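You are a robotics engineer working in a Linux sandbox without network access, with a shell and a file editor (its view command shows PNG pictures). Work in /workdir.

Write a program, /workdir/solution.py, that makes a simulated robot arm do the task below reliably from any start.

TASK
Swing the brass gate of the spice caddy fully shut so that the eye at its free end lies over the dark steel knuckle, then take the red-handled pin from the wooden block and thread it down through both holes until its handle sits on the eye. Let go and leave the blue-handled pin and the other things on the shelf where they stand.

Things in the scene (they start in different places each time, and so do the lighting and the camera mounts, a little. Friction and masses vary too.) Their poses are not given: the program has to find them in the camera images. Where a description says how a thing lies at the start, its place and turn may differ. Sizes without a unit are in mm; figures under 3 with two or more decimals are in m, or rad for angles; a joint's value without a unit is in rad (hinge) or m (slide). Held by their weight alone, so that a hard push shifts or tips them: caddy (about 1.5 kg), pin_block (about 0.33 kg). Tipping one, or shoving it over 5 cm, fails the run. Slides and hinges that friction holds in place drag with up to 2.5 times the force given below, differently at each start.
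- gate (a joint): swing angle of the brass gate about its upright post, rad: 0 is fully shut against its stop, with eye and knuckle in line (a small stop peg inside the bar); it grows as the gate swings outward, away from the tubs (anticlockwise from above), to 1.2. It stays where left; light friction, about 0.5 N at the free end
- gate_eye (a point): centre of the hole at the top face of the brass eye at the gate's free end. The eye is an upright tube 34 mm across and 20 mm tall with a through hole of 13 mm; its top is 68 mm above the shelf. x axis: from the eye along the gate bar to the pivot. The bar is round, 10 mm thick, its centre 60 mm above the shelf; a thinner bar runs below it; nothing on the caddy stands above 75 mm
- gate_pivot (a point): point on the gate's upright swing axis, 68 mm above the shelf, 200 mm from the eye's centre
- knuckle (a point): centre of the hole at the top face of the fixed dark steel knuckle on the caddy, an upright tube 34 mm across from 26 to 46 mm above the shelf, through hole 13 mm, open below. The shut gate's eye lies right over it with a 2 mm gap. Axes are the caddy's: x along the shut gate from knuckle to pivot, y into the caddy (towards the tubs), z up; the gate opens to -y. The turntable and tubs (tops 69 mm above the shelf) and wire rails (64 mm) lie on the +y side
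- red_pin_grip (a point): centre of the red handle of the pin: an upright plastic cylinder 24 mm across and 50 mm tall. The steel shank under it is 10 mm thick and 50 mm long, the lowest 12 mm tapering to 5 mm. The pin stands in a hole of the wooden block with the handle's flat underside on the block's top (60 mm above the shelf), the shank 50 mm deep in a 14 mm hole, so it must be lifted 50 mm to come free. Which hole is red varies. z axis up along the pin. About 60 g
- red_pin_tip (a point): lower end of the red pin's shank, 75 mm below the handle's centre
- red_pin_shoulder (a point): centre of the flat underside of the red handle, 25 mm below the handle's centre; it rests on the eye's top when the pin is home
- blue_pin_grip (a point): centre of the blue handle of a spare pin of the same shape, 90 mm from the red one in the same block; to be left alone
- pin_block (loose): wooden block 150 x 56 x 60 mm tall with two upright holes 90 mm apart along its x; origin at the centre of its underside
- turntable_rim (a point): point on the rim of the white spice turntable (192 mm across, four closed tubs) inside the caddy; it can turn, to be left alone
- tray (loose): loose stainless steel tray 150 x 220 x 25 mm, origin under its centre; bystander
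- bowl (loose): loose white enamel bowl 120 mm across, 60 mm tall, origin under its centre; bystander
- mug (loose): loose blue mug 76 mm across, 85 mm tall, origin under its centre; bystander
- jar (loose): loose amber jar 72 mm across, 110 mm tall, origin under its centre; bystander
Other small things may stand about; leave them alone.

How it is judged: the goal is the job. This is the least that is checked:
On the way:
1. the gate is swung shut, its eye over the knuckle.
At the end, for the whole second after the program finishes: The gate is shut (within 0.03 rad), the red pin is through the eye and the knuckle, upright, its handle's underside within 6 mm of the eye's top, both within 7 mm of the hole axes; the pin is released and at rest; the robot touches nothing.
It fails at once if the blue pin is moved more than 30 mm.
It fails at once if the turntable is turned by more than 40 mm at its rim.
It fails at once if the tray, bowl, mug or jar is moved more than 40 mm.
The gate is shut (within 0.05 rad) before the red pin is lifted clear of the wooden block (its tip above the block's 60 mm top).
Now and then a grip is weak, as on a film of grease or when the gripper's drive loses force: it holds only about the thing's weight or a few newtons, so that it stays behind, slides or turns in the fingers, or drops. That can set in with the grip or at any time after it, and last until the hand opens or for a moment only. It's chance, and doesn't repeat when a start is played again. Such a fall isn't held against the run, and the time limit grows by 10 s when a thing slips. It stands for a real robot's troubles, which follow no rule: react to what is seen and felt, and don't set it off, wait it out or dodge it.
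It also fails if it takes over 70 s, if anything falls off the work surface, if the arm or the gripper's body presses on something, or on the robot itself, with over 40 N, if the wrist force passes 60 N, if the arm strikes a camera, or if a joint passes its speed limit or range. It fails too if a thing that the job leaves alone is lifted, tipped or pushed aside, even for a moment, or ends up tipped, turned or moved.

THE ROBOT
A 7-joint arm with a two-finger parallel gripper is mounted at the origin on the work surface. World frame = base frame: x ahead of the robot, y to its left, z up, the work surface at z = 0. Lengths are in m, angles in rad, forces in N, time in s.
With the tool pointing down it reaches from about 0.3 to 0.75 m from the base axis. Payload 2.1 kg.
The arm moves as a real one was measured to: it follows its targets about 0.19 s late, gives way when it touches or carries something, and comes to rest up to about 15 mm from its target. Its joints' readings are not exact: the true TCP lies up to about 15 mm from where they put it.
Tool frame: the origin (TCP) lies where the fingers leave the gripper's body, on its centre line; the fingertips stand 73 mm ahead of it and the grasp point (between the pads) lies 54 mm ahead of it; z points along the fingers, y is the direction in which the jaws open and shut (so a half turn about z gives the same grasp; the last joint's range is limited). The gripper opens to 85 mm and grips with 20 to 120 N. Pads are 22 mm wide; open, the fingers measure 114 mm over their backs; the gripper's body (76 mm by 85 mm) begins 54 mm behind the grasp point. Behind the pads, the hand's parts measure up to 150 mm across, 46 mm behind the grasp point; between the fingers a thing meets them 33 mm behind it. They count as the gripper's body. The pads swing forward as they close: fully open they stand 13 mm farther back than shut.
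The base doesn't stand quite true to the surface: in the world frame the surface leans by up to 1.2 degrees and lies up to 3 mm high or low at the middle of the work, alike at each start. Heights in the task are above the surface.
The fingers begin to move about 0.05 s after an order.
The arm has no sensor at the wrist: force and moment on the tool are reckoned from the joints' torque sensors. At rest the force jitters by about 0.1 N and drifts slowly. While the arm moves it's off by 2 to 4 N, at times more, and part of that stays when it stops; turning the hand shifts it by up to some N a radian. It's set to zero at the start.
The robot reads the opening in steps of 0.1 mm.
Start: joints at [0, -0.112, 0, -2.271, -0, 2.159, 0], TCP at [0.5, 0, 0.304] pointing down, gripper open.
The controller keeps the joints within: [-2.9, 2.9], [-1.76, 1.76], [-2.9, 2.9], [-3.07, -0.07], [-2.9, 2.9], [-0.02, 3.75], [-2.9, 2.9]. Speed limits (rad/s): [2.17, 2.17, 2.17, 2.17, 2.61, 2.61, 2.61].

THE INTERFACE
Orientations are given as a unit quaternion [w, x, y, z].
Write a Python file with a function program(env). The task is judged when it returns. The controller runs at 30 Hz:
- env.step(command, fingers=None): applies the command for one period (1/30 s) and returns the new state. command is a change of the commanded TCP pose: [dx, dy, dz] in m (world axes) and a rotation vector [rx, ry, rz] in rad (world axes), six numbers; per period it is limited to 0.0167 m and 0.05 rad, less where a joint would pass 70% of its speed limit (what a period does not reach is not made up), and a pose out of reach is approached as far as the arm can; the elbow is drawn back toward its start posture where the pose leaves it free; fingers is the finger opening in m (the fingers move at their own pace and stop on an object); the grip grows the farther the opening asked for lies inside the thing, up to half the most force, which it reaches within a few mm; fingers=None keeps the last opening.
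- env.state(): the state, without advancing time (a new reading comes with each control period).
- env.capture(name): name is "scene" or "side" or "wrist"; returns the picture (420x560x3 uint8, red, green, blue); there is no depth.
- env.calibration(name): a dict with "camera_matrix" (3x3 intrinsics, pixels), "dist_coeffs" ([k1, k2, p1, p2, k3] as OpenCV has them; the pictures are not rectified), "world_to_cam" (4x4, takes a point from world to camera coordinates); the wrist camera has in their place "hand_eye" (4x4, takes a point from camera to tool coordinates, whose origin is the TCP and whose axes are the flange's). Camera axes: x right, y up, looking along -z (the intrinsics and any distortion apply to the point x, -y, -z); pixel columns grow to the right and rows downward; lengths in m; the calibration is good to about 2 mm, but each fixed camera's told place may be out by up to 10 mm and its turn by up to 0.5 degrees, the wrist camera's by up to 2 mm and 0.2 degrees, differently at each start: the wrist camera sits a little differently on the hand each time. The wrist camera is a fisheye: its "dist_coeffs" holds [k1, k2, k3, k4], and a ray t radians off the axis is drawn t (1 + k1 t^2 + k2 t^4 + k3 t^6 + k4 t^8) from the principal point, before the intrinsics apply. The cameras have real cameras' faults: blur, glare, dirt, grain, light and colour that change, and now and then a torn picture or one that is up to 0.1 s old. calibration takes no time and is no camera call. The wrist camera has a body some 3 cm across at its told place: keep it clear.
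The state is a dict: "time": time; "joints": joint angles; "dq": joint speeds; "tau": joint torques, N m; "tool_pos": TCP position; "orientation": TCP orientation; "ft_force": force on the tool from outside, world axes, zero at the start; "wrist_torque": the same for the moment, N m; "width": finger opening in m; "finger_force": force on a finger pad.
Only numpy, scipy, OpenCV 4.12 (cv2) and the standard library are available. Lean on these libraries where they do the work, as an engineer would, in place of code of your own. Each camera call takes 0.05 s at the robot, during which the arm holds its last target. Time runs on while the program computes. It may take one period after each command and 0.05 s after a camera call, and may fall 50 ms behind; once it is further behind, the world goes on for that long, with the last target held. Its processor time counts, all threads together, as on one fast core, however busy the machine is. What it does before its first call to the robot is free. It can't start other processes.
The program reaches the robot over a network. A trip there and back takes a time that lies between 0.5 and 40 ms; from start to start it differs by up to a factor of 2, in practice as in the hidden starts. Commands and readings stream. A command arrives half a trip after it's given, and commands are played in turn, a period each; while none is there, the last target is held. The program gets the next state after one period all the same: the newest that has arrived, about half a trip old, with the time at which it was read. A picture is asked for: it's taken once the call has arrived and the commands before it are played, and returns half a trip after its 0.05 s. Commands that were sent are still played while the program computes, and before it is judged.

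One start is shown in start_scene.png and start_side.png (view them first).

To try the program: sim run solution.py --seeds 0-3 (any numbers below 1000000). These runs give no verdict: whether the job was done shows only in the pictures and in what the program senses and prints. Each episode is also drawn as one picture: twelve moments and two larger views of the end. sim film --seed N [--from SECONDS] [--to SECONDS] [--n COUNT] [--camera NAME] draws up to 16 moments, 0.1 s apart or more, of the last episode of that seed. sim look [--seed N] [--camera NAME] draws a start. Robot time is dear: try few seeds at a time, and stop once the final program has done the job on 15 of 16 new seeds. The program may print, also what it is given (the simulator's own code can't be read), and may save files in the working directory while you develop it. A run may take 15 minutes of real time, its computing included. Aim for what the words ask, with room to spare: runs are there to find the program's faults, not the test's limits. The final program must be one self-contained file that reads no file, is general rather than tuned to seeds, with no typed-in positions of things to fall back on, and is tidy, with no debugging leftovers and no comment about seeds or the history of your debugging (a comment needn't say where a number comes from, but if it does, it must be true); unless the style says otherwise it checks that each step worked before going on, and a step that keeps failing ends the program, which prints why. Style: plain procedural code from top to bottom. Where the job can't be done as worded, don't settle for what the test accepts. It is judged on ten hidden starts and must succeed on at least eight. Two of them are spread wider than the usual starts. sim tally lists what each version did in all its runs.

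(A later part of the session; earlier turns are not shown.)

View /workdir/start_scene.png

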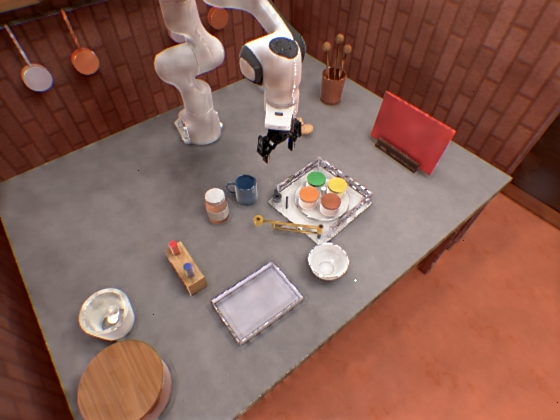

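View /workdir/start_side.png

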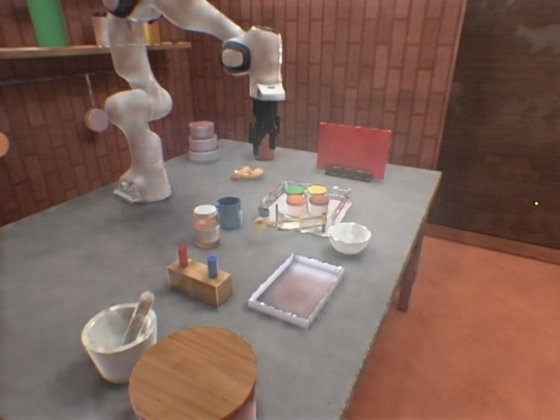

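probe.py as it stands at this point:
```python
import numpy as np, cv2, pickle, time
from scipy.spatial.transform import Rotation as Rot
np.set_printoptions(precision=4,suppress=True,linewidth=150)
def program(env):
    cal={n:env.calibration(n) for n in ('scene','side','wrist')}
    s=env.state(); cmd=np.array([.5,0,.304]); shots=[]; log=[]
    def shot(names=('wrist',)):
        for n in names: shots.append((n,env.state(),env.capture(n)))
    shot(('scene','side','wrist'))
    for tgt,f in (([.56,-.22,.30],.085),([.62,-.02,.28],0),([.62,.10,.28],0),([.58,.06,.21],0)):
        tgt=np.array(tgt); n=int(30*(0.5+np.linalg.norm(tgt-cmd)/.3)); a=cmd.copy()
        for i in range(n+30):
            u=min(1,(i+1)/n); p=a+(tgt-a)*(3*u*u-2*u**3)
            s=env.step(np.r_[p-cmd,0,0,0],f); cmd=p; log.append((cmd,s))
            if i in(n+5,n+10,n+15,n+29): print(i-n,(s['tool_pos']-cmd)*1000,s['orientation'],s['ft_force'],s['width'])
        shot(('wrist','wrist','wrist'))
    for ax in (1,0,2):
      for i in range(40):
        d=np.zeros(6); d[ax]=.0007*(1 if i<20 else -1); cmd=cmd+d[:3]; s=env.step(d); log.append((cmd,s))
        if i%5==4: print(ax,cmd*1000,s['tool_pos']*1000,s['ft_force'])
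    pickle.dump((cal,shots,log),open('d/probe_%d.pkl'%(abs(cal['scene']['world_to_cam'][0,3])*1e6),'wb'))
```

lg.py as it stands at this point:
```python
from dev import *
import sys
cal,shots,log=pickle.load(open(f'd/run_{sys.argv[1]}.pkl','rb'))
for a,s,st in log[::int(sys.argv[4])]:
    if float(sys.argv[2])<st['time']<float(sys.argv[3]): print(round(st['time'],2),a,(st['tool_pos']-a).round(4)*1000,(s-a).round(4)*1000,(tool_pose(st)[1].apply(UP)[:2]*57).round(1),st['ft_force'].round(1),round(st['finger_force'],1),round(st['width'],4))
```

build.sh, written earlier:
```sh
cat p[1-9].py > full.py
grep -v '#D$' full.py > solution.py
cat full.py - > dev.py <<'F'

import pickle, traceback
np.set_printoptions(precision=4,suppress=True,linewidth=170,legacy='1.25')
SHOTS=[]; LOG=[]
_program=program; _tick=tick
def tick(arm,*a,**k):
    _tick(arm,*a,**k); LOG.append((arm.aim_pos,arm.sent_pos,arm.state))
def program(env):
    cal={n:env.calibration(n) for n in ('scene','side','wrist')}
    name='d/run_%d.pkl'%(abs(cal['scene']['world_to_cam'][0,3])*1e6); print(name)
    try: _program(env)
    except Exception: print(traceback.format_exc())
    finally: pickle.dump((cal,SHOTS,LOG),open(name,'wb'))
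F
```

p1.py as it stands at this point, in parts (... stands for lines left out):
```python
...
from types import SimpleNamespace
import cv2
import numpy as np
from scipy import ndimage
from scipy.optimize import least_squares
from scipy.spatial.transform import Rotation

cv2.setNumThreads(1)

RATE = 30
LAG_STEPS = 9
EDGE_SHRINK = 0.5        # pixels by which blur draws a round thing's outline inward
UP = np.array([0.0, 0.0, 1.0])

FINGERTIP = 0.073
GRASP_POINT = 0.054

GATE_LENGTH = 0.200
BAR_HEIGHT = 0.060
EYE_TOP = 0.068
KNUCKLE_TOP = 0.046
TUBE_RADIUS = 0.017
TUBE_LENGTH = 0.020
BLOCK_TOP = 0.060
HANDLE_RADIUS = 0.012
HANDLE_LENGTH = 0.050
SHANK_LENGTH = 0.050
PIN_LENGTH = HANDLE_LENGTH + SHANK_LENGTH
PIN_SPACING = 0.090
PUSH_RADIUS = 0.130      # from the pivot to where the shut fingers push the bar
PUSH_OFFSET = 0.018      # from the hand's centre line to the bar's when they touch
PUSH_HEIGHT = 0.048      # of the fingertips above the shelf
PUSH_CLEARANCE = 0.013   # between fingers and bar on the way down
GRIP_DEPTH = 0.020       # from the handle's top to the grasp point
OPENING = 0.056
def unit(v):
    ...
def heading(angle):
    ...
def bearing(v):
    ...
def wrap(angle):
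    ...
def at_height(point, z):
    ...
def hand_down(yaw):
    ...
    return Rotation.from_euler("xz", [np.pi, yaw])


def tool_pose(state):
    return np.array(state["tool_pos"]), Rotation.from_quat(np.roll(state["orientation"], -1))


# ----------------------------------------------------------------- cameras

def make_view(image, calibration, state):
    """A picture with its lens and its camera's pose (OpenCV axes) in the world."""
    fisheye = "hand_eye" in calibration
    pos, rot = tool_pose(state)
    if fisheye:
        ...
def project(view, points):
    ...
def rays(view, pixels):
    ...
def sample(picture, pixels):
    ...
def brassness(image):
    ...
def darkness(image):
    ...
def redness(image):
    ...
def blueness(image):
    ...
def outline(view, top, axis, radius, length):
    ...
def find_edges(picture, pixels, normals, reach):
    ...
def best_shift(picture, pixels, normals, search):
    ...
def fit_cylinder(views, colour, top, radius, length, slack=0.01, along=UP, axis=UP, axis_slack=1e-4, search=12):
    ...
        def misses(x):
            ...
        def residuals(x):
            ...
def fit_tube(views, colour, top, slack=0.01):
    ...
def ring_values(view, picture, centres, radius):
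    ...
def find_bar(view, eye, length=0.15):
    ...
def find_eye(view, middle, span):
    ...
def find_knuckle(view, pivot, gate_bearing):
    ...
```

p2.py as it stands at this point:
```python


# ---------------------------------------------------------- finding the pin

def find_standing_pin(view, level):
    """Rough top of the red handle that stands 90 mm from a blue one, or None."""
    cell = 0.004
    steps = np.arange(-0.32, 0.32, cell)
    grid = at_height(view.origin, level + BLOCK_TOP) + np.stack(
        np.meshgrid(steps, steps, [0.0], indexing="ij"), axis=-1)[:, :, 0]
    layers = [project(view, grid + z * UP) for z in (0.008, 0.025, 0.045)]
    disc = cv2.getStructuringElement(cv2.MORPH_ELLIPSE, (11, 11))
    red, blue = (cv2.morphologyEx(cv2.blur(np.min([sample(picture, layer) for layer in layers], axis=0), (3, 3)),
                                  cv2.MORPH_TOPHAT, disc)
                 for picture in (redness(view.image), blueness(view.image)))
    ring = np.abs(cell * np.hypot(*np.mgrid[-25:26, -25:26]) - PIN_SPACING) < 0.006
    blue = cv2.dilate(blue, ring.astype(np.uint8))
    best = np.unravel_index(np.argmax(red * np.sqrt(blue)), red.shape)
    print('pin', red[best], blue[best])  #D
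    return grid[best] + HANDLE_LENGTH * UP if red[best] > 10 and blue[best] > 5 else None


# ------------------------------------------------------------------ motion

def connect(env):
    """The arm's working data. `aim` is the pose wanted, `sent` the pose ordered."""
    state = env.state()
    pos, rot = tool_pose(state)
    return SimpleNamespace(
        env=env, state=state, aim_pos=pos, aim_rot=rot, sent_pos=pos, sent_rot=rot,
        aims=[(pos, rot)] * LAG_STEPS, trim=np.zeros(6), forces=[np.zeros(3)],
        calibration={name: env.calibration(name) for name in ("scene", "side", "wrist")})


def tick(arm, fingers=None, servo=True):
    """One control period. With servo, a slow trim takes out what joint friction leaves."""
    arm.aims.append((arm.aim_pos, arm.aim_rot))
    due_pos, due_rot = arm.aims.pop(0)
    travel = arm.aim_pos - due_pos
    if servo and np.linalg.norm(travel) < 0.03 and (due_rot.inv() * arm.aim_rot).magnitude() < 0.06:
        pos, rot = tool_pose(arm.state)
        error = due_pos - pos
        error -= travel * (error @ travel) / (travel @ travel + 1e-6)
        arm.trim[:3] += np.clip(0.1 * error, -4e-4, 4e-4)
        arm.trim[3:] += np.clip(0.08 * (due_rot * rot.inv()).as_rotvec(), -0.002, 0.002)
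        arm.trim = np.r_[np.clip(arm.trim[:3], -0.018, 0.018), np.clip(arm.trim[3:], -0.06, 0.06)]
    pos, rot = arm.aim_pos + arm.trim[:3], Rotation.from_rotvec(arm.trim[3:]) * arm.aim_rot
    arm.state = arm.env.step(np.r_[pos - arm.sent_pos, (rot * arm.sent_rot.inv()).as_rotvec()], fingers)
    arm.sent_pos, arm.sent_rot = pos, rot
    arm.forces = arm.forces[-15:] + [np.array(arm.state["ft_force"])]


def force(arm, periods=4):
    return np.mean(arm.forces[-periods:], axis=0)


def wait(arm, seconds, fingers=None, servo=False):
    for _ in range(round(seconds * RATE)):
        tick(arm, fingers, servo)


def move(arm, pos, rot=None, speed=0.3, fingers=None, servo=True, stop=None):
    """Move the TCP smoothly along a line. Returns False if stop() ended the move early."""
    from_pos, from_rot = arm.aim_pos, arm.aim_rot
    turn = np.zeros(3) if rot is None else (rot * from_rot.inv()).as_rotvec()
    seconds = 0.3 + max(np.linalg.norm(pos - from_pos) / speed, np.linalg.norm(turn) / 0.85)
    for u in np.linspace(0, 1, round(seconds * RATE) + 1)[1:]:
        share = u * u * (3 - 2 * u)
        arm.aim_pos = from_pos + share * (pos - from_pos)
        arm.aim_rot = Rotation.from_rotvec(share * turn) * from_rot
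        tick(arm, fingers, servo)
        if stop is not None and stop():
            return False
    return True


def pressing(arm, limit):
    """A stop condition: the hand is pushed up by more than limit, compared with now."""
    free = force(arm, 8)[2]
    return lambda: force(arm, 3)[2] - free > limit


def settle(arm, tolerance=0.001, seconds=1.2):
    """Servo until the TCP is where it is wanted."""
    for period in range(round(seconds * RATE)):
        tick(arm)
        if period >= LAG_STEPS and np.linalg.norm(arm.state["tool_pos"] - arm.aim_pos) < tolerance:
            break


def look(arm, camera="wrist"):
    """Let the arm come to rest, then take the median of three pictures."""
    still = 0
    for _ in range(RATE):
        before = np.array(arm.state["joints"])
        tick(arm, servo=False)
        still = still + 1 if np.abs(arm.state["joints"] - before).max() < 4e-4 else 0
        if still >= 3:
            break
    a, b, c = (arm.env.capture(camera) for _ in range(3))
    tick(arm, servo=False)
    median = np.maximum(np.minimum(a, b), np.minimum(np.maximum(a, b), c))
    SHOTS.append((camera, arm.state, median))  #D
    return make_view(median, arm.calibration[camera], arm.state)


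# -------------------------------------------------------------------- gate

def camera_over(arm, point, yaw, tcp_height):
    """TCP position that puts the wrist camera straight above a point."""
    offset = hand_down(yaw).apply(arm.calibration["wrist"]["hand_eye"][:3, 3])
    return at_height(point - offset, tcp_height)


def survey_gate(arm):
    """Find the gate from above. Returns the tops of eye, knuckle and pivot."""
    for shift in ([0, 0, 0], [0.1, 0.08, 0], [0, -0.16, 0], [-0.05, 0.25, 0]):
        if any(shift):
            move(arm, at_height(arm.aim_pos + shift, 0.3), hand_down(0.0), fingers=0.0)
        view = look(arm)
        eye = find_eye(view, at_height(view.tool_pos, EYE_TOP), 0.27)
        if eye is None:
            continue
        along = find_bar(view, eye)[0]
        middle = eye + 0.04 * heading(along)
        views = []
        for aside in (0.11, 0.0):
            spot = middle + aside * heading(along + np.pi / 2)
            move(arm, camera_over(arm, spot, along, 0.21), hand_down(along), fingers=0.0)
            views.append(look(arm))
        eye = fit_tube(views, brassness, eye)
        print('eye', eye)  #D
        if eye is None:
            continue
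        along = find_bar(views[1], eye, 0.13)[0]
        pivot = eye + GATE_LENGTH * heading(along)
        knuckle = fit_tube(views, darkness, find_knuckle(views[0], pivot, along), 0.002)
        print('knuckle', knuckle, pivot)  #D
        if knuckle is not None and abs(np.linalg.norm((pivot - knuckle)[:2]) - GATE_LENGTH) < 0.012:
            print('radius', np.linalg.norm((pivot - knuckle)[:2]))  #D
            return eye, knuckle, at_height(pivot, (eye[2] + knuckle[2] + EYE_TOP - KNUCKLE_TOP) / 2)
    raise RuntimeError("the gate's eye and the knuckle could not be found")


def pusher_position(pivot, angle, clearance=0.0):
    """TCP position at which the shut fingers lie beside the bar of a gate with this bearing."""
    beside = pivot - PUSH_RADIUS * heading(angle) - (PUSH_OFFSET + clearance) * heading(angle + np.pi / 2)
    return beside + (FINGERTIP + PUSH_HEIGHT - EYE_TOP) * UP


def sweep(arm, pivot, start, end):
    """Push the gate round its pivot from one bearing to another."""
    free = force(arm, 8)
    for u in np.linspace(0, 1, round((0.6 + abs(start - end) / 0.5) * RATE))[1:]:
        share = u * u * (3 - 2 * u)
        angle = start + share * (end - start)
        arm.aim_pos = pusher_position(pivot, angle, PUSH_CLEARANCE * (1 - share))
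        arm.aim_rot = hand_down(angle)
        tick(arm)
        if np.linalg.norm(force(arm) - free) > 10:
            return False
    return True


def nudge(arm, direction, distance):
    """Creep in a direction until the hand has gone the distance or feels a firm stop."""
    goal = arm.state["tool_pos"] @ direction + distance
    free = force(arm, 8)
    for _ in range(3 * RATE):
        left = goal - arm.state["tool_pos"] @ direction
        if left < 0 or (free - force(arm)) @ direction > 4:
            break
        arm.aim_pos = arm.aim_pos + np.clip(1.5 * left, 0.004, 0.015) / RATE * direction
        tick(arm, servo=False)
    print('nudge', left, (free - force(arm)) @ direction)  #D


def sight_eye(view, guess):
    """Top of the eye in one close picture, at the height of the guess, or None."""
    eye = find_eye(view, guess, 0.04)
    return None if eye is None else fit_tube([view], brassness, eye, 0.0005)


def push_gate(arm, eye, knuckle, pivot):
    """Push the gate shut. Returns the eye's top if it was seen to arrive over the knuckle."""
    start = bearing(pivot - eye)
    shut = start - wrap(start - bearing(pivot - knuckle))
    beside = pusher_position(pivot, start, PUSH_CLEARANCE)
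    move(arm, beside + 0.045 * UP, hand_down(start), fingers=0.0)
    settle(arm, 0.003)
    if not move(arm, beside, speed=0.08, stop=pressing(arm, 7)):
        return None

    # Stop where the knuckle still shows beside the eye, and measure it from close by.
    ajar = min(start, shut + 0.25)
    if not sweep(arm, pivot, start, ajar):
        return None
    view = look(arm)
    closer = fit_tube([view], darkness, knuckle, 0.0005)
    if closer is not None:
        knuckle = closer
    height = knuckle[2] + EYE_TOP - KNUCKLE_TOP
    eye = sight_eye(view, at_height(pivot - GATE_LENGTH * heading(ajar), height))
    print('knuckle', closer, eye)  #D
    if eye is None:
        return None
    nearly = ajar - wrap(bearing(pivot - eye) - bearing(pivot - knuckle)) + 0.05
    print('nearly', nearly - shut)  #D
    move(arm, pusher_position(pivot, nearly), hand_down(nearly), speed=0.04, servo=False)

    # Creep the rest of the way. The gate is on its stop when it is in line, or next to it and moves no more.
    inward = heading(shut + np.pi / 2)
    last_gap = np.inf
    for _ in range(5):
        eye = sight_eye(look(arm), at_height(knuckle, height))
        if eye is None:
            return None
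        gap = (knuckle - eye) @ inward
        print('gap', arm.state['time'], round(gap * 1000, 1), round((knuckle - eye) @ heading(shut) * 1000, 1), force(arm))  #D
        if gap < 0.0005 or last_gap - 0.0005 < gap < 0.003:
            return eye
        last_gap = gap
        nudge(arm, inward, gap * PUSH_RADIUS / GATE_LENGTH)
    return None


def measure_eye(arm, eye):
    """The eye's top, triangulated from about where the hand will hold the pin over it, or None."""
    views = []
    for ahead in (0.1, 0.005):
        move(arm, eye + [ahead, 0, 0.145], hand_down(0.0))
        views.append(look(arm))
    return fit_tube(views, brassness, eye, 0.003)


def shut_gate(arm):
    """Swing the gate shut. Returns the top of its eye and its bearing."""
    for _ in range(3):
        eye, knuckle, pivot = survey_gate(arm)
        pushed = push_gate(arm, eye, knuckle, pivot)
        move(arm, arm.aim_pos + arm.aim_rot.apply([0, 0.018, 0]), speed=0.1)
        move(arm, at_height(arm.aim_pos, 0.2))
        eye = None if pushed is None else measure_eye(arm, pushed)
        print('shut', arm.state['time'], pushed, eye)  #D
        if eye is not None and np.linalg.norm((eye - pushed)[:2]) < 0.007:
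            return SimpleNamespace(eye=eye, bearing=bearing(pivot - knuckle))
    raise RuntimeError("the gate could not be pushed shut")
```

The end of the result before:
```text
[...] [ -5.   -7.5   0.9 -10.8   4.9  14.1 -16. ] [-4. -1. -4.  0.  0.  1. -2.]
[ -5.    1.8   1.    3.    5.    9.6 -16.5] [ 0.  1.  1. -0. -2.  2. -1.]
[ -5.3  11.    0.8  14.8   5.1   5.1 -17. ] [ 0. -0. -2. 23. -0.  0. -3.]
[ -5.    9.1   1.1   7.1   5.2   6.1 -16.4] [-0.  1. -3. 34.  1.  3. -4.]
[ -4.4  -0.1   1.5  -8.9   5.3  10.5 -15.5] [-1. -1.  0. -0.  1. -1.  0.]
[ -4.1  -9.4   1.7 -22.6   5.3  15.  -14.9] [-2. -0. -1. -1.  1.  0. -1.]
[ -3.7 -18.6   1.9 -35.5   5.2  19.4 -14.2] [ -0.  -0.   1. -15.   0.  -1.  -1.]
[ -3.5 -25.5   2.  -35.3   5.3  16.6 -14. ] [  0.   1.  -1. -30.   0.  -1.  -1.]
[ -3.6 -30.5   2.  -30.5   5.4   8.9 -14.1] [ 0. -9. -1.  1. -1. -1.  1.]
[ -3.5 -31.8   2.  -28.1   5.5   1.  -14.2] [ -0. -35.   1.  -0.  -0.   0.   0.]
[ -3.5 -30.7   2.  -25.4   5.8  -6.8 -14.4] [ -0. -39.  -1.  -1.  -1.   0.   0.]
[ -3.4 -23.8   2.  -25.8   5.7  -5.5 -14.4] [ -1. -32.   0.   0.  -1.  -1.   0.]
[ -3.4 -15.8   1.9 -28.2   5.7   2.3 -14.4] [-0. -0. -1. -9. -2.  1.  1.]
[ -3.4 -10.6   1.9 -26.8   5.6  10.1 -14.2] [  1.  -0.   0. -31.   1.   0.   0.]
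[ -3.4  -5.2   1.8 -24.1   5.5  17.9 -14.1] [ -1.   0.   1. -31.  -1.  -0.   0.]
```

```bash
cd /workdir; python - <<'E'
s=open('p1.py').read()
s=s.replace("LAG_STEPS = 9","LAG_STEPS = 7")
s=s.replace("FINGERTIP = 0.073","""# The arm's links (modified Denavit-Hartenberg a, d, alpha), and how far each joint's
# target may lie below and above it, with a margin, before friction lets it move.
LINKS = [(0, 0.333, 0), (0, 0, -np.pi / 2), (0, 0.316, np.pi / 2), (0.0825, 0, np.pi / 2),
         (-0.0825, 0.384, -np.pi / 2), (0, 0, np.pi / 2), (0.088, 0.2078, np.pi / 2)]
STICK_BELOW = np.array([0.004, 0.018, 0.002, 0.021, 0.014, 0.025, 0.016])
STICK_ABOVE = np.array([0.004, 0.009, 0.002, 0.012, 0.014, 0.018, 0.016])

FINGERTIP = 0.073""")
s=s.replace('''# ----------------------------------------------------------------- cameras''','''def joint_frames(joints):
    """The 4x4 frame of each joint, z along its axis; the last one is the tool frame."""
    frames = [np.eye(4)]
    for (a, d, alpha), angle in zip(LINKS, joints):
        c, s, ca, sa = np.cos(angle), np.sin(angle), np.cos(alpha), np.sin(alpha)
        link = [[c, -s, 0, a], [s * ca, c * ca, -sa, -d * sa], [s * sa, c * sa, ca, d * ca], [0, 0, 0, 1]]
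        frames.append(frames[-1] @ link)
    return np.array(frames[1:])


def jacobian(joints):
    frames = joint_frames(joints)
    axes, origins = frames[:, :3, 2], frames[:, :3, 3]
    return np.r_[np.cross(axes, origins[-1] - origins).T, axes.T]


# ----------------------------------------------------------------- cameras''')
open('p1.py','w').write(s)
s=open('p2.py').read()
s=s.replace("trim=np.zeros(6),","trim=np.zeros(6), lead=np.zeros(7),")
a=s.index("def tick"); b=s.index("def force")
s=s[:a]+'''def pose_error(pos, rot, from_pos, from_rot):
    return np.r_[pos - from_pos, (rot * from_rot.inv()).as_rotvec()]


def tick(arm, fingers=None, servo=True):
    """One control period.

    With servo, each joint's target is led by its friction band toward where the
    joint should go, and a slow trim takes out the rest of the error.
    """
    arm.aims.append((arm.aim_pos, arm.aim_rot))
    due = arm.aims.pop(0)
    jac = jacobian(arm.state["joints"])
    lead = np.zeros(7)
    if servo:
        actual = tool_pose(arm.state)
        behind = np.linalg.lstsq(jac, pose_error(arm.aim_pos, arm.aim_rot, *actual), rcond=0.01)[0]
        lead = np.clip(10 * behind, -STICK_BELOW, STICK_ABOVE)
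        travel = pose_error(arm.aim_pos, arm.aim_rot, *due)
        if np.linalg.norm(travel[:3]) < 0.015 and np.linalg.norm(travel[3:]) < 0.005:
            error = pose_error(*due, *actual)
            error[:3] -= travel[:3] * (error[:3] @ travel[:3]) / (travel[:3] @ travel[:3] + 1e-6)
            limit = np.repeat([0.002, 0.01], 3)
            arm.trim = np.clip(arm.trim + 0.06 * np.clip(error, -limit, limit), -5 * limit, 5 * limit)
        else:
            arm.trim *= 0.95
    arm.lead += np.clip(lead - arm.lead, -0.006, 0.006)
    extra = arm.trim + jac @ arm.lead
    step = pose_error(arm.aim_pos + extra[:3], Rotation.from_rotvec(extra[3:]) * arm.aim_rot,
                      arm.sent_pos, arm.sent_rot)
    step /= max(1.0, np.linalg.norm(step[:3]) / 0.016, np.linalg.norm(step[3:]) / 0.048)
    arm.state = arm.env.step(step, fingers)
    arm.sent_pos, arm.sent_rot = arm.sent_pos + step[:3], Rotation.from_rotvec(step[3:]) * arm.sent_rot
    arm.forces = arm.forces[-15:] + [np.array(arm.state["ft_force"])]


'''+s[b:]
open('p2.py','w').write(s)
E
sh build.sh; cat dev.py - > probe.py <<'E'
def _program(env):
    arm=connect(env)
    for p in (np.array([.5,-.4,.2]),np.array([.48,.08,.26])):
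        move(arm,p,hand_down(0.)); look(arm)
        move(arm,p+[-.01,0,-.04],speed=.07); settle(arm); look(arm)
        move(arm,arm.aim_pos+[.002,.002,-.003]); settle(arm)
        move(arm,arm.aim_pos+[0,0,-.025],speed=.025); settle(arm); wait(arm,.4)
        move(arm,arm.aim_pos+[0,0,.05],speed=.06); settle(arm)
E
sim run probe.py --seeds 1; python lg.py 366354 1.5 30 4 | cut -c1-100
```

```text
seed 1: ran (26.92 s)
  peaks (forces smoothed over 0.04 s; joint_speed as a share of its limit): {'wrist_N': 38.25, 'joint_speed': 0.28}
  printed:
    d/run_366354.pkl
seed 1 drawn, picture: /workdir/pics/film_18_1.png
1 run
1.62 [ 0.5    -0.3995  0.2001] [-8.9 20.8  8.2] [-0.8  1.3 -2.6] [-0.1 -0.7] [0.3 0.5 0.2] 0.0 0.085
1.76 [ 0.5 -0.4  0.2] [-8.6  4.3  0.3] [-1.1  1.  -0.6] [-0.4 -0.6] [-0.7 -0.4 -0.2] 0.0 0.0854
1.89 [ 0.5 -0.4  0.2] [-5.3 -0.2 -2.4] [-0.  0. -0.] [-0.4 -0.6] [-0.6  0.2  0.1] 0.0 0.0854
2.02 [ 0.5 -0.4  0.2] [-1.6  1.  -0.9] [-0.  0. -0.] [-0.  -0.7] [0.5 1.4 0.8] 0.0 0.0854
2.16 [ 0.5 -0.4  0.2] [ 0.6  2.1 -0. ] [-0.  0. -0.] [ 0.2 -0.6] [-0.9  0.4 -1.3] 0.0 0.0854
2.29 [ 0.5 -0.4  0.2] [ 0.9  2.2 -0.2] [-0.  0. -0.] [ 0.3 -0.4] [-0.5  0.9 -1.1] 0.0 0.0854
2.42 [ 0.5 -0.4  0.2] [ 0.8  2.  -0.4] [-0.  0. -0.] [ 0.4 -0.3] [-0.6  1.3 -1.1] 0.0 0.0854
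2.56 [ 0.5 -0.4  0.2] [ 0.9  2.1 -0.6] [-0.  0. -0.] [ 0.5 -0.1] [-1.   1.4 -1.2] 0.0 0.0854
2.9 [ 0.5 -0.4  0.2] [ 1.2  2.1 -0.8] [-0.  0. -0.] [0.6 0.1] [-1.4  1.7 -1.5] 0.0 0.0854
3.03 [ 0.4994 -0.4     0.1976] [1.7 2.  1.5] [-1.3  0.7 -2.4] [0.6 0. ] [-0.9  1.9 -0.8] 0.0 0.0854
3.17 [ 0.4979 -0.4     0.1915] [2.5 2.2 6.9] [-6.1 -2.3 -6.4] [ 0.2 -0.1] [ 0.1  1.8 -0.5] 0.0 0.085
3.3 [ 0.4958 -0.4     0.1833] [ 2.   0.9 11.1] [ -6.3   2.3 -13.5] [-0.2  0. ] [0.2 0.4 1.2] 0.0 0.0
3.43 [ 0.4936 -0.4     0.1745] [ 0.8 -0.7 11.5] [ -5.4   1.9 -13. ] [-0.4  0.4] [ 1.7 -0.7  7.3] 1.9
3.57 [ 0.4917 -0.4     0.1667] [ 2.8 -2.4 19.1] [ -4.3   3.4 -13.1] [-0.   0.3] [-0.6  3.9 14.3] 7.4
3.7 [ 0.4903 -0.4     0.1614] [ 4.6 -3.1 24.1] [ -3.8   4.2 -13.2] [0.3 0. ] [-2.3  3.6 16.8] 9.1 0.
3.83 [ 0.49 -0.4   0.16] [ 5.  -3.1 24.9] [ -4.6   3.2 -13.4] [ 0.2 -0.6] [-3.3  5.6 18.9] 10.4 0.08
3.97 [ 0.49 -0.4   0.16] [ 4.6 -3.2 24.8] [ -4.7   3.7 -13.8] [ 0.4 -0.6] [-2.5  5.1 20.1] 10.2 0.08
4.1 [ 0.49 -0.4   0.16] [ 4.4 -3.3 24.9] [ -5.2   4.2 -14.3] [ 0.5 -0.5] [-2.9  5.4 19.7] 10.3 0.085
4.23 [ 0.49 -0.4   0.16] [ 4.2 -3.5 25. ] [ -5.1   5.4 -14.8] [ 0.6 -0.4] [-2.5  4.8 19.9] 10.5 0.08
4.37 [ 0.49 -0.4   0.16] [ 4.3 -3.2 24.9] [ -6.3   5.1 -15.2] [ 0.7 -0.4] [-3.8  4.2 20.1] 10.6 0.08
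4.5 [ 0.49 -0.4   0.16] [ 4.2 -3.3 24.9] [ -7.6   4.6 -15.7] [ 0.7 -0.3] [-3.3  3.7 20.3] 10.6 0.085
4.63 [ 0.49 -0.4   0.16] [ 4.1 -3.2 24.8] [ -7.1   6.3 -16.2] [ 0.5 -0.5] [-3.3  3.3 21.4] 10.9 0.08
4.77 [ 0.49 -0.4   0.16] [ 4.1 -3.1 24.8] [ -7.5   6.8 -16.7] [ 0.5 -0.5] [-3.3  3.4 21.9] 10.9 0.08
4.9 [ 0.49 -0.4   0.16] [ 3.9 -3.2 24.8] [ -8.    7.3 -17.2] [ 0.6 -0.4] [-2.9  3.  22.8] 11.1 0.085
5.03 [ 0.49 -0.4   0.16] [ 3.8 -3.2 24.9] [ -6.5   6.7 -11.6] [ 0.6 -0.3] [-2.7  2.3 23. ] 11.2 0.08
5.17 [ 0.49 -0.4   0.16] [ 4.  -3.  25.1] [-3.4  4.1 -4.3] [ 0.6 -0.4] [-2.3  2.7 18.9] 8.7 0.0854
5.3 [ 0.49 -0.4   0.16] [ 4.  -2.9 25.1] [-3.4  4.1 -4.3] [ 0.5 -0.5] [-2.   2.8 17.6] 8.1 0.0854
5.43 [ 0.49 -0.4   0.16] [ 4.  -2.9 25.1] [-3.4  4.1 -4.3] [ 0.5 -0.5] [-2.1  2.5 17.9] 8.2 0.0854
5.57 [ 0.49 -0.4   0.16] [ 4.  -2.9 25. ] [-3.4  4.1 -4.3] [ 0.5 -0.5] [-2.   2.7 18.1] 8.2 0.0854
5.7 [ 0.49 -0.4   0.16] [ 4. -3. 25.] [-3.4  4.1 -4.3] [ 0.5 -0.5] [-2.2  2.6 18. ] 8.2 0.0854
5.83 [ 0.49 -0.4   0.16] [ 4.  -2.9 25. ] [-3.4  4.1 -4.3] [ 0.5 -0.5] [-2.2  2.5 18.1] 8.2 0.0854
5.97 [ 0.49 -0.4   0.16] [ 4. -3. 25.] [-3.4  4.1 -4.3] [ 0.5 -0.5] [-2.4  2.6 18.1] 8.2 0.0854
6.31 [ 0.4903 -0.3997  0.1596] [ 3.7 -3.3 25.4] [ -6.7   6.4 -14.4] [ 0.5 -0.5] [-2.5  2.6 18.1] 8.2
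6.44 [ 0.4915 -0.3985  0.1578] [ 2.3 -4.3 26.9] [ -5.8  11.4 -18.2] [ 0.5 -0.4] [-2.3  2.5 23.1] 10.
6.58 [ 0.492 -0.398  0.157] [ 3.1 -3.  27.7] [ -9.6   6.8 -18.7] [ 0.5 -0.4] [-2.7  2.5 24.8] 12.4 0
6.71 [ 0.492 -0.398  0.157] [ 2.5 -3.5 27.7] [ -9.9   6.7 -19.2] [ 0.5 -0.4] [-2.5  2.5 24.4] 11.8 0
6.84 [ 0.492 -0.398  0.157] [ 2.  -4.  27.5] [-10.4   7.2 -19.7] [ 0.4 -0.4] [-1.1  2.5 24.5] 12.2 0
6.97 [ 0.492 -0.398  0.157] [ 2.2 -3.8 27.6] [ -8.5  10.6 -20.1] [ 0.5 -0.4] [-1.1  2.4 25.7] 12.6 0
7.11 [ 0.492 -0.398  0.157] [ 2.7 -3.1 27.6] [-11.3   8.2 -20.6] [ 0.4 -0.5] [-2.9  1.4 25.6] 12.7 0
7.24 [ 0.492 -0.398  0.157] [ 2.3 -3.4 27.4] [-11.8   8.7 -21.1] [ 0.3 -0.6] [-2.3  1.3 25.3] 12.6 0
7.38 [ 0.492 -0.398  0.157] [ 1.9 -4.  27.4] [-12.3   9.2 -21.6] [ 0.3 -0.5] [-1.8  1.1 26. ] 12.6 0
7.51 [ 0.492 -0.398  0.157] [ 1.9 -3.9 27.4] [-12.7   9.7 -22.1] [ 0.4 -0.5] [-2.9  1.5 26.9] 13.1 0
7.64 [ 0.492 -0.398  0.157] [ 1.9 -3.9 27.4] [-12.   11.6 -22.5] [ 0.4 -0.5] [-2.7  1.4 27.3] 13.2 0
7.78 [ 0.492 -0.398  0.157] [ 2.3 -3.5 27.5] [-12.2  12.4 -23. ] [ 0.4 -0.5] [-3.   1.4 28.6] 13.5 0
7.91 [ 0.492  -0.398   0.1559] [ 2.2 -3.  28.6] [-13.9  11.3 -23.2] [ 0.4 -0.4] [-3.   1.1 28.3] 13.
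8.04 [ 0.492  -0.398   0.1536] [ 1.8 -3.2 30.8] [-13.   13.6 -23.2] [ 0.4 -0.4] [-1.4  0.7 29.1] 13.
8.18 [ 0.492  -0.398   0.1505] [ 2.1 -2.8 33.8] [-12.5  14.9 -23.2] [ 0.4 -0.4] [-2.1  1.  31.4] 14.
8.31 [ 0.492  -0.398   0.1469] [ 2.1 -2.3 37.4] [-14.3  13.2 -23.2] [ 0.4 -0.3] [-3.1  1.1 32.2] 15.
8.44 [ 0.492  -0.398   0.1431] [ 1.7 -2.7 41.1] [-12.3  16.  -23.2] [ 0.4 -0.3] [-2.3  1.5 32.3] 15.
8.57 [ 0.492  -0.398   0.1394] [ 2.1 -2.1 44.8] [-13.4  15.3 -23.2] [ 0.4 -0.3] [-4.4  0.9 35.2] 17.
8.71 [ 0.492  -0.398   0.1361] [ 1.8 -2.3 48. ] [-13.3  15.6 -23.1] [ 0.4 -0.3] [-3.5  1.2 36.1] 17.
8.84 [ 0.492  -0.398   0.1336] [ 1.8 -2.2 50.4] [-11.6  17.6 -23.1] [ 0.4 -0.3] [-4.   1.1 37.5] 18.
8.97 [ 0.492  -0.398   0.1322] [ 2.  -2.  51.8] [-13.3  15.6 -23.1] [ 0.4 -0.3] [-5.3  1.4 38.6] 18.
9.11 [ 0.492 -0.398  0.132] [ 1.7 -2.2 52. ] [-12.3  16.8 -23.1] [ 0.4 -0.3] [-3.9  0.9 38.3] 18.6 0
9.24 [ 0.492 -0.398  0.132] [ 1.9 -2.1 52. ] [-12.2  16.9 -23.1] [ 0.4 -0.3] [-4.4  1.  38.9] 18.9 0
9.38 [ 0.492 -0.398  0.132] [ 1.9 -2.1 52. ] [-12.7  16.3 -23.1] [ 0.4 -0.3] [-4.7  1.1 38.8] 18.9 0
9.51 [ 0.492 -0.398  0.132] [ 1.8 -2.2 52. ] [-12.3  16.8 -23.1] [ 0.4 -0.3] [-4.   1.2 38.5] 18.8 0
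9.64 [ 0.492 -0.398  0.132] [ 1.9 -2.1 52. ] [-12.2  16.9 -23.1] [ 0.4 -0.3] [-4.3  1.1 39. ] 18.9 0
9.78 [ 0.492 -0.398  0.132] [ 1.9 -2.1 52. ] [-12.6  16.5 -23.1] [ 0.4 -0.3] [-4.4  1.3 39.2] 18.9 0
9.91 [ 0.492 -0.398  0.132] [ 1.9 -2.1 52. ] [-12.2  17.  -23.1] [ 0.4 -0.3] [-4.5  1.2 38.8] 18.9 0
10.04 [ 0.492 -0.398  0.132] [ 1.8 -2.1 52. ] [-12.5  16.6 -23.1] [ 0.4 -0.3] [-4.5  0.9 38.8] 18.9 
10.18 [ 0.492 -0.398  0.132] [ 1.9 -2.1 52. ] [-12.3  16.8 -23.1] [ 0.4 -0.3] [-4.2  1.1 38.9] 18.9 
10.31 [ 0.492 -0.398  0.132] [ 1.8 -2.1 52. ] [-11.9  11.5 -13.3] [ 0.4 -0.3] [-4.3  0.9 38.7] 18.9 
10.44 [ 0.492 -0.398  0.132] [ 1.6 -2.5 52.1] [-10.  10. -10.] [ 0.4 -0.4] [-2.2  1.5 34. ] 16.3 0.0
10.57 [ 0.492 -0.398  0.132] [ 1.6 -2.5 52.2] [-10.  10. -10.] [ 0.3 -0.4] [-2.1  2.  32.9] 15.8 0.0
10.71 [ 0.492  -0.398   0.1325] [ 1.7 -2.5 51.7] [-13.   12.2 -19.8] [ 0.3 -0.4] [-1.9  1.9 32.5] 15
10.84 [ 0.492  -0.398   0.1361] [ 1.4 -2.7 47.9] [-14.2  14.4 -23.2] [ 0.3 -0.4] [-0.6  2.5 36.2] 17
10.97 [ 0.492  -0.398   0.1424] [ 1.4 -2.7 41.5] [-11.5  17.7 -23.1] [ 0.3 -0.4] [-0.7  2.4 37.2] 18
11.11 [ 0.492  -0.398   0.1505] [ 2.  -2.  33.7] [-13.8  14.9 -23.1] [ 0.4 -0.4] [-2.6  2.4 33.1] 16
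11.24 [ 0.492  -0.398   0.1592] [ 1.7 -2.4 25.1] [-13.4  15.4 -23.1] [ 0.4 -0.4] [-1.4  1.6 29. ] 14
11.38 [ 0.492  -0.398   0.1677] [ 1.7 -1.5 16.9] [-10.3  15.1 -21.3] [ 0.3 -0.2] [-0.3  1.1 24.4] 12
11.51 [ 0.492 -0.398  0.175] [ 1.6 -1.2  9.9] [-14.   11.3 -21.3] [ 0.3 -0.2] [ 0.4 -1.  19.9] 9.8 0
11.64 [ 0.492  -0.398   0.1801] [ 1.4 -1.2  5. ] [-13.1  13.2 -21.3] [ 0.2 -0.1] [ 2.5 -1.2 15.9] 7.
11.78 [ 0.492 -0.398  0.182] [ 1.3 -1.   3.1] [-14.1  12.6 -21.4] [ 0.2 -0.1] [ 2.8 -2.3 12.9] 6.8 0
11.91 [ 0.492 -0.398  0.182] [ 1.2 -0.9  3.2] [-14.1  13.2 -21.6] [ 0.1 -0.1] [ 3.1 -3.1 12.5] 6.5 0
12.04 [ 0.492 -0.398  0.182] [ 1.1 -0.9  3.2] [-14.7  13.  -22.1] [ 0.1 -0.1] [ 3.3 -3.4 12.8] 6.6 0
12.18 [ 0.492 -0.398  0.182] [ 1.1 -0.9  3.2] [-14.9  13.2 -22.6] [ 0.1 -0.1] [ 3.2 -3.4 12.8] 6.7 0
12.31 [ 0.492 -0.398  0.182] [ 1.1 -0.8  3.2] [-14.8  13.4 -23.1] [ 0.1 -0.1] [ 3.2 -3.4 13.1] 6.7 0
12.44 [ 0.492 -0.398  0.182] [ 1.1 -0.8  3.2] [-14.8  13.7 -23.1] [ 0.1 -0.1] [ 3.2 -3.5 13.4] 6.8 0
12.57 [ 0.492 -0.398  0.182] [ 1.1 -0.9  3.1] [-14.9  13.5 -23.1] [ 0.1 -0.1] [ 3.1 -3.4 13.7] 6.9 0
12.71 [ 0.492 -0.398  0.182] [ 1.1 -0.8  3.1] [-15.   13.5 -23.1] [ 0.1 -0.1] [ 3.2 -3.4 14. ] 7.0 0
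12.84 [ 0.492 -0.398  0.182] [ 1.  -0.8  3.1] [-15.   13.4 -23.1] [ 0.1 -0.1] [ 3.2 -3.4 13.8] 7.0 0
12.97 [ 0.492 -0.398  0.182] [ 1.  -0.8  3.1] [-14.9  13.6 -23.1] [ 0.1 -0.1] [ 3.4 -3.4 13.8] 7.0 0
13.11 [ 0.4918 -0.3913  0.1831] [ 1.  -7.2  2.1] [-11.   14.1 -11.7] [ 0. -0.] [ 2.8 -3.2 13.4] 6.8 
13.24 [ 0.4914 -0.3724  0.1862] [  1.9 -23.2  -0.3] [-9.1 12.2 -5.1] [-0.1  0.2] [ 1.2 -2.3  7.5] 3.
13.38 [ 0.4906 -0.3434  0.1909] [  3.  -42.6  -2.9] [-7.5 10.5 -3.5] [-0.2  0.4] [ 1.6 -4.5  5.7] 2.
13.51 [ 0.4897 -0.3062  0.197 ] [  5.  -55.8  -8.4] [-6.3  9.2 -2.3] [-0.7  1. ] [ 0.9 -1.2  1.2] 0.
13.64 [ 0.4886 -0.2628  0.2041] [  7.6 -60.8 -17.1] [-5.6  8.  -1.4] [-1.4  1.8] [ 0.9 -0.7 -1.3] 0.
13.78 [ 0.4874 -0.2151  0.2118] [ 11.8 -65.3 -20.2] [-5.1  7.1 -0.8] [-1.5  1.9] [ 2.  -0.9 -1.3] 0.
13.91 [ 0.4862 -0.1653  0.22  ] [ 14.1 -68.2 -19.1] [-4.8  6.3 -0.4] [-1.4  1.7] [ 0.8 -0.9 -1.1] 0.
14.04 [ 0.4849 -0.1152  0.2281] [ 14.3 -68.3 -16.9] [-4.7  5.4 -0.2] [-1.3  1.4] [ 1.7 -0.3  0.2] 0.
14.18 [ 0.4837 -0.0668  0.236 ] [ 13.1 -65.6 -14.9] [-4.1  6.4 -0.1] [-1.2  0.9] [ 1.6  0.3 -0.3] 0.
14.31 [ 0.4826 -0.0222  0.2433] [ 11.6 -60.2 -13.4] [-4.1  6.2 -0. ] [-0.8  0.5] [1.  0.5 0.1] 0.0 0
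14.44 [0.4816 0.0168 0.2497] [  9.9 -51.9 -11.8] [-9.3  6.  -2.1] [-0.2  0.4] [-0.5  1.  -0.9] 0.0 0
14.57 [0.4808 0.048  0.2548] [  6.1 -41.4 -11.4] [-13.4   5.   -3.8] [-0.1  0.4] [1.2 1.2 0. ] 0.0 0
14.71 [0.4803 0.0696 0.2583] [ -0.2 -29.  -11.3] [-8.5  4.3  1.4] [-0.9  0.3] [1.7 1.3 0.6] 0.0 0.08
14.84 [0.48   0.0796 0.2599] [ -2.8 -14.5  -8.8] [-0.1  4.4 10.4] [-0.6  0.1] [ 0.2  2.7 -1.2] 0.0 0
14.97 [0.48 0.08 0.26] [ 0.6 -0.2 -0.3] [-2.2  0.5 -1.4] [0.4 0.2] [ 1.6  0.8 -0.4] 0.0 0.0854
15.11 [0.48 0.08 0.26] [2.1 3.3 2.7] [-0.7  0.7 -0.7] [0.7 0.2] [-0.7 -0.7 -0.1] 0.0 0.0854
15.24 [0.48 0.08 0.26] [2.4 1.  2. ] [-0.7  0.7 -0.7] [0.6 0.3] [ 0.4  1.2 -1.7] 0.0 0.0854
15.38 [0.48 0.08 0.26] [ 2.6 -0.5  1.5] [-0.7  0.7 -0.7] [0.5 0.4] [ 0.6  0.7 -0.7] 0.0 0.0854
15.51 [0.48 0.08 0.26] [ 2.6 -0.5  1.3] [-0.7  0.7 -0.7] [0.5 0.4] [ 0.8  0.6 -0.9] 0.0 0.0854
15.64 [0.48 0.08 0.26] [2.5 0.  1.4] [-0.7  0.7 -0.7] [0.5 0.5] [-0.   0.2 -1.4] 0.0 0.0854
15.78 [0.48 0.08 0.26] [2.5 0.3 1.6] [-0.7  0.7 -0.7] [0.5 0.5] [-0.3  0.8 -1.3] 0.0 0.0854
16.12 [0.48 0.08 0.26] [2.4 0.5 1.5] [-0.7  0.7 -0.7] [0.5 0.7] [-1.   0.2 -0.8] 0.0 0.0854
16.26 [0.4794 0.08   0.2576] [2.9 0.6 3.7] [-12.9  -2.5 -15.7] [0.4 0.7] [-0.7  0.8  0.1] 0.0 0.0854
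16.39 [0.4779 0.08   0.2515] [-1.4 -1.1  2.4] [ -8.7   0.8 -13.4] [-0.8  0.3] [ 0.5  0.7 -0. ] 0.0 0
16.52 [0.4758 0.08   0.2433] [-4.5 -1.2  1.1] [ -6.6   1.4 -12.6] [-1.8  0. ] [0.3 1.8 0.2] 0.0 0.08
16.66 [0.4736 0.08   0.2345] [-2.6  0.5  3.6] [ -5.9  -2.3 -12.6] [-1.5 -0.1] [-0.1  1.4  1.7] 0.0 0
16.79 [0.4717 0.08   0.2267] [-1.7  0.1  3.9] [ -5.6  -4.1 -12.3] [-1.3 -0.1] [0.8 0.2 0.2] 0.0 0.08
16.93 [0.4703 0.08   0.2214] [-1.9 -3.1  1. ] [ -6.3   1.6 -12.4] [-1.2 -0.1] [0.4 0.5 0.2] 0.0 0.08
17.06 [0.47 0.08 0.22] [-3.3 -1.9 -4.7] [-3.3  2.4 -1.1] [-1.2 -0.1] [0.7 0.4 0.2] 0.0 0.0854
17.19 [0.47 0.08 0.22] [-1.9  1.5 -5.2] [ 7.5 -1.2  9.8] [-0.5  0. ] [ 0.3  2.6 -1.2] 0.0 0.0854
17.32 [0.47 0.08 0.22] [3.5 2.  0.3] [ 3.9 -2.6  9.5] [0.7 0.2] [ 0.1  1.5 -2.3] 0.0 0.0854
17.46 [0.47 0.08 0.22] [ 8.4 -1.   6.4] [-11.2   1.7  -4.9] [1.5 0.2] [1.2 1.5 1.7] 0.0 0.0854
17.59 [0.47 0.08 0.22] [ 2.6 -0.9  2.5] [-15.1   2.9 -15. ] [ 0.4 -0.1] [2.3 1.3 1.3] 0.0 0.0854
17.73 [0.47 0.08 0.22] [-6.7  1.2 -7.4] [-1.5  1.1 -2.7] [-1.1 -0.3] [ 1.   3.1 -0.2] 0.0 0.0854
17.86 [0.47 0.08 0.22] [-6.8  0.6 -8.8] [-0.   1.4 -1.4] [-1.3 -0.2] [1.2 2.3 0.7] 0.0 0.0854
17.99 [0.47 0.08 0.22] [-2.  -0.3 -4.5] [-0.   1.4 -1.4] [-0.7 -0.1] [-1.   0.9 -0.1] 0.0 0.0854
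18.12 [0.47 0.08 0.22] [-0.  -0.5 -2.7] [-0.   1.4 -1.4] [-0.4 -0.1] [ 0.1  0.1 -0. ] 0.0 0.0854
18.26 [0.47 0.08 0.22] [ 0.  -0.2 -2.6] [-0.   1.4 -1.4] [-0.4 -0. ] [ 0.4 -0.4  0. ] 0.0 0.0854
18.39 [0.47 0.08 0.22] [-0.   0.  -2.6] [-0.   1.4 -1.4] [-0.4 -0. ] [ 0.1 -0.3  0.4] 0.0 0.0854
18.52 [0.47 0.08 0.22] [ 0.   0.1 -2.6] [-0.   1.4 -1.4] [-0.4 -0. ] [-0.3 -0.3  0.4] 0.0 0.0854
18.87 [0.47 0.08 0.22] [-0.   0.1 -2.6] [-0.   1.4 -1.4] [-0.4 -0. ] [ 0.1 -0.6  0.2] 0.0 0.0854
19.0 [0.4708 0.0808 0.2187] [-0.8 -0.6 -1.3] [0.1 3.1 4. ] [-0.4 -0. ] [ 0.  -1.   0.2] 0.0 0.0854
19.13 [0.4719 0.0819 0.2171] [-0.2 -0.2  1.2] [7.7 4.7 2.6] [0.1 0.1] [-0.5 -0.6  0.2] 0.0 0.0854
19.27 [0.472 0.082 0.217] [1.9 2.1 2.9] [ 0.8 -1.5 -3.4] [0.7 0.1] [ 0.5  0.7 -0.3] 0.0 0.0854
19.4 [0.472 0.082 0.217] [2.5 0.1 2.3] [-12.9  -4.3 -14.6] [0.6 0.1] [ 2.2 -0.1  0.2] 0.0 0.0854
19.53 [0.472 0.082 0.217] [-2.7 -3.3 -5.2] [-3.4  3.1  1.5] [-0.7 -0.1] [ 0.4 -0.8 -1.6] 0.0 0.0854
19.67 [0.472 0.082 0.217] [-4.2  0.1 -7.4] [ 7.8  5.1 12.7] [-1.  -0.1] [-1.5  0.8 -1.5] 0.0 0.0854
19.8 [0.472 0.082 0.217] [3.8 4.7 2.6] [ 5.  -1.6  9. ] [0.4 0.1] [ 0.8  1.3 -0.7] 0.0 0.0854
19.93 [0.472 0.082 0.217] [8.8 2.2 9.2] [-10.6  -4.8  -8.1] [1.4 0.3] [1.  0.9 1. ] 0.0 0.0854
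20.07 [0.472 0.082 0.217] [ 3.  -2.   2.9] [-16.4   0.6 -16.9] [0.5 0.1] [0.3 0.3 0.1] 0.0 0.0854
20.2 [0.472 0.082 0.217] [-8.  -2.  -9.8] [-3.1  3.8 -0.6] [-1.4 -0.2] [-0.4  1.   0.3] 0.0 0.0854
20.33 [0.472 0.082 0.217] [ -8.1   1.  -11. ] [10.9  0.4 13.5] [-1.5 -0.2] [-1.   1.7 -3.6] 0.0 0.08
20.47 [0.472  0.082  0.2166] [4.6 1.5 2.2] [ 3.3 -1.6  9.8] [0.7 0.1] [ 1.2  0.1 -0.1] 0.0 0.0854
20.6 [0.472  0.082  0.2149] [ 9.9 -0.7 11.2] [-13.7   1.  -10.8] [1.6 0.3] [ 1.1 -0.7  1.9] 0.0 0.08
20.73 [0.472  0.082  0.2122] [ 1.3 -0.6  6. ] [-11.6   1.3 -14.2] [0.1 0. ] [0.6 1.3 1.2] 0.0 0.0854
20.87 [0.472  0.082  0.2088] [-8.7  0.5 -3.9] [-1.5 -3.  -7.4] [-1.6 -0.3] [ 0.2  0.9 -2.7] 0.0 0.08
21.0 [0.472 0.082 0.205] [-6.6 -0.4 -4. ] [ 7.9 -0.1  1. ] [-1.2 -0.2] [ 1.1  1.4 -0.7] 0.0 0.0854
21.13 [0.472  0.082  0.2012] [ 0.2 -2.1  3.1] [7.4 5.6 1.1] [ 0.2 -0. ] [-0.   0.1 -1.3] 0.0 0.0854
21.27 [0.472  0.082  0.1976] [ 3.6 -0.1  8.8] [-3.4  3.9 -8.5] [0.8 0.1] [0.3 1.8 0.2] 0.0 0.0854
21.4 [0.472  0.082  0.1947] [0.8 2.6 6.4] [ -6.9  -3.1 -12.1] [0.2 0. ] [1.2 0.6 1.6] 0.0 0.0854
21.53 [0.472  0.082  0.1927] [-4.4  0.7 -1.9] [-1.5 -2.9 -7.3] [-0.9 -0.1] [2.2 1.7 0.7] 0.0 0.0854
21.67 [0.472 0.082 0.192] [-4.2 -1.9 -6. ] [10.   5.5  9.6] [-0.9 -0.1] [-0.5  0.4  0. ] 0.0 0.0854
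21.8 [0.472 0.082 0.192] [ 3.4 -0.5 -1. ] [ 7.7  5.6 13. ] [0.6 0.1] [ 0.2  1.  -0.4] 0.0 0.0854
21.93 [0.472 0.082 0.192] [10.   2.8  6.9] [-7.6 -2.9  1.2] [1.7 0.3] [-0.6  0.1  0.5] 0.0 0.0854
22.07 [0.472 0.082 0.192] [6.  2.2 5. ] [-13.9  -4.4  -9.1] [0.9 0.1] [3.  1.6 1.3] 0.0 0.0854
22.2 [0.472 0.082 0.192] [-3.6 -1.9 -3.2] [-9.1  2.3 -5.8] [-0.6 -0.1] [ 0.7 -0.7 -0.7] 0.0 0.0854
22.33 [0.472 0.082 0.192] [-7.5 -2.4 -7.1] [ 9.2  5.8 12.6] [-1.2 -0.2] [0.3 0.9 0. ] 0.0 0.0854
22.47 [0.472 0.082 0.192] [1.4 1.1 0.3] [ 8.7  0.1 10.5] [0.5 0.1] [1.3 0.9 0. ] 0.0 0.0854
22.6 [0.472 0.082 0.192] [9.5 2.6 8.3] [ -9.4  -3.3 -10.9] [1.7 0.3] [0.2 2.8 1.9] 0.0 0.0854
22.73 [0.472 0.082 0.192] [ 3.1 -0.4  2. ] [-16.3   1.1 -13.3] [0.3 0. ] [ 2.3 -0.2  0.8] 0.0 0.0854
22.87 [0.472 0.082 0.192] [ -7.6  -2.2 -10. ] [-1.1  4.   5.6] [-1.5 -0.3] [ 1.2  1.8 -0.6] 0.0 0.08
23.0 [0.472 0.082 0.192] [-5.9 -0.4 -7.9] [-0.8  0.9 -1. ] [-1.2 -0.2] [-2.   1.8  0.3] 0.0 0.0854
23.13 [0.472 0.082 0.192] [-0.6  0.5 -2.5] [-0.8  0.9 -1. ] [-0.4 -0.1] [ 0.5  0.4 -0.2] 0.0 0.0854
23.27 [0.472 0.082 0.192] [-0.   0.6 -2. ] [-0.8  0.9 -1. ] [-0.3 -0.1] [ 0.6  1.1 -0.4] 0.0 0.0854
23.4 [0.472  0.082  0.1939] [ 0.   0.5 -3.9] [-7.3 -3.  -0.3] [-0.3 -0.1] [ 0.4  1.2 -0.6] 0.0 0.085
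23.53 [0.472 0.082 0.199] [ 0.4 -0.9 -8.5] [-4.8  3.6  5.1] [-0.3 -0.1] [ 0.7  2.  -0.6] 0.0 0.0854
23.67 [0.472  0.082  0.2063] [  1.2  -0.5 -12.9] [ 1.1  5.1 10.5] [ 0.1 -0. ] [ 0.3  0.9 -1.5] 0.0 0
23.8 [0.472  0.082  0.2148] [  4.7   1.9 -11.8] [ 1.5 -0.7 10.6] [0.8 0.1] [ 0.9  0.  -1.3] 0.0 0.08
23.93 [0.472  0.082  0.2235] [ 6.6  1.8 -9.1] [-4.1 -1.9  5.9] [1.  0.1] [ 1.4  1.6 -1. ] 0.0 0.0854
24.07 [0.472  0.082  0.2316] [ 4.9 -0.1 -8.6] [-5.6  3.7  5.6] [0.7 0. ] [-0.2 -0.3 -1. ] 0.0 0.0854
24.2 [0.472  0.082  0.2379] [ 1.8 -0.4 -9.6] [-0.9  4.8 10.9] [ 0.2 -0.1] [ 0.2  1.1 -1.1] 0.0 0.085
24.33 [0.472  0.082  0.2415] [ 3.4  1.5 -3.9] [-0.7 -0.9 10.9] [0.7 0. ] [ 0.4  0.9 -0.3] 0.0 0.0854
24.47 [0.472 0.082 0.242] [4.4 1.2 3.6] [-9.1 -2.7  2.8] [0.9 0. ] [ 0.3  0.3 -0.9] 0.0 0.0854
24.6 [0.472 0.082 0.242] [ 1.5 -0.6  4.4] [-15.7   1.7 -14.1] [ 0.2 -0.1] [2.7 0.8 0.4] 0.0 0.0854
24.73 [0.472 0.082 0.242] [-6.3 -1.6 -3.9] [-6.3  4.  -8.4] [-1.1 -0.3] [ 0.1 -0.2  0.1] 0.0 0.0854
24.87 [0.472 0.082 0.242] [-8.7 -0.9 -9.2] [7.  0.8 9.9] [-1.6 -0.4] [ 0.6 -0.4 -0.3] 0.0 0.0854
25.0 [0.472 0.082 0.242] [-0.2  0.3 -2.5] [ 5.8  0.5 13.8] [ 0.  -0.1] [ 0.9  1.6 -0.7] 0.0 0.0854
25.13 [0.472 0.082 0.242] [7.5 0.8 7.7] [-8.4  2.2  0.2] [1.4 0.1] [1.4 1.3 1. ] 0.0 0.0854
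25.27 [0.472 0.082 0.242] [4.6 0.3 7. ] [-18.    1.9 -16.7] [0.8 0. ] [1.8 1.3 1.5] 0.0 0.0854
25.4 [0.472 0.082 0.242] [-6.8 -0.9 -5.5] [-10.   -1.  -11.4] [-1.3 -0.3] [-0.2  0.2  0.5] 0.0 0.085
25.53 [0.472 0.082 0.242] [-10.8  -1.5 -12.5] [ 6.9  0.9 11.9] [-2.2 -0.5] [ 0.7  1.2 -2.2] 0.0 0.08
```

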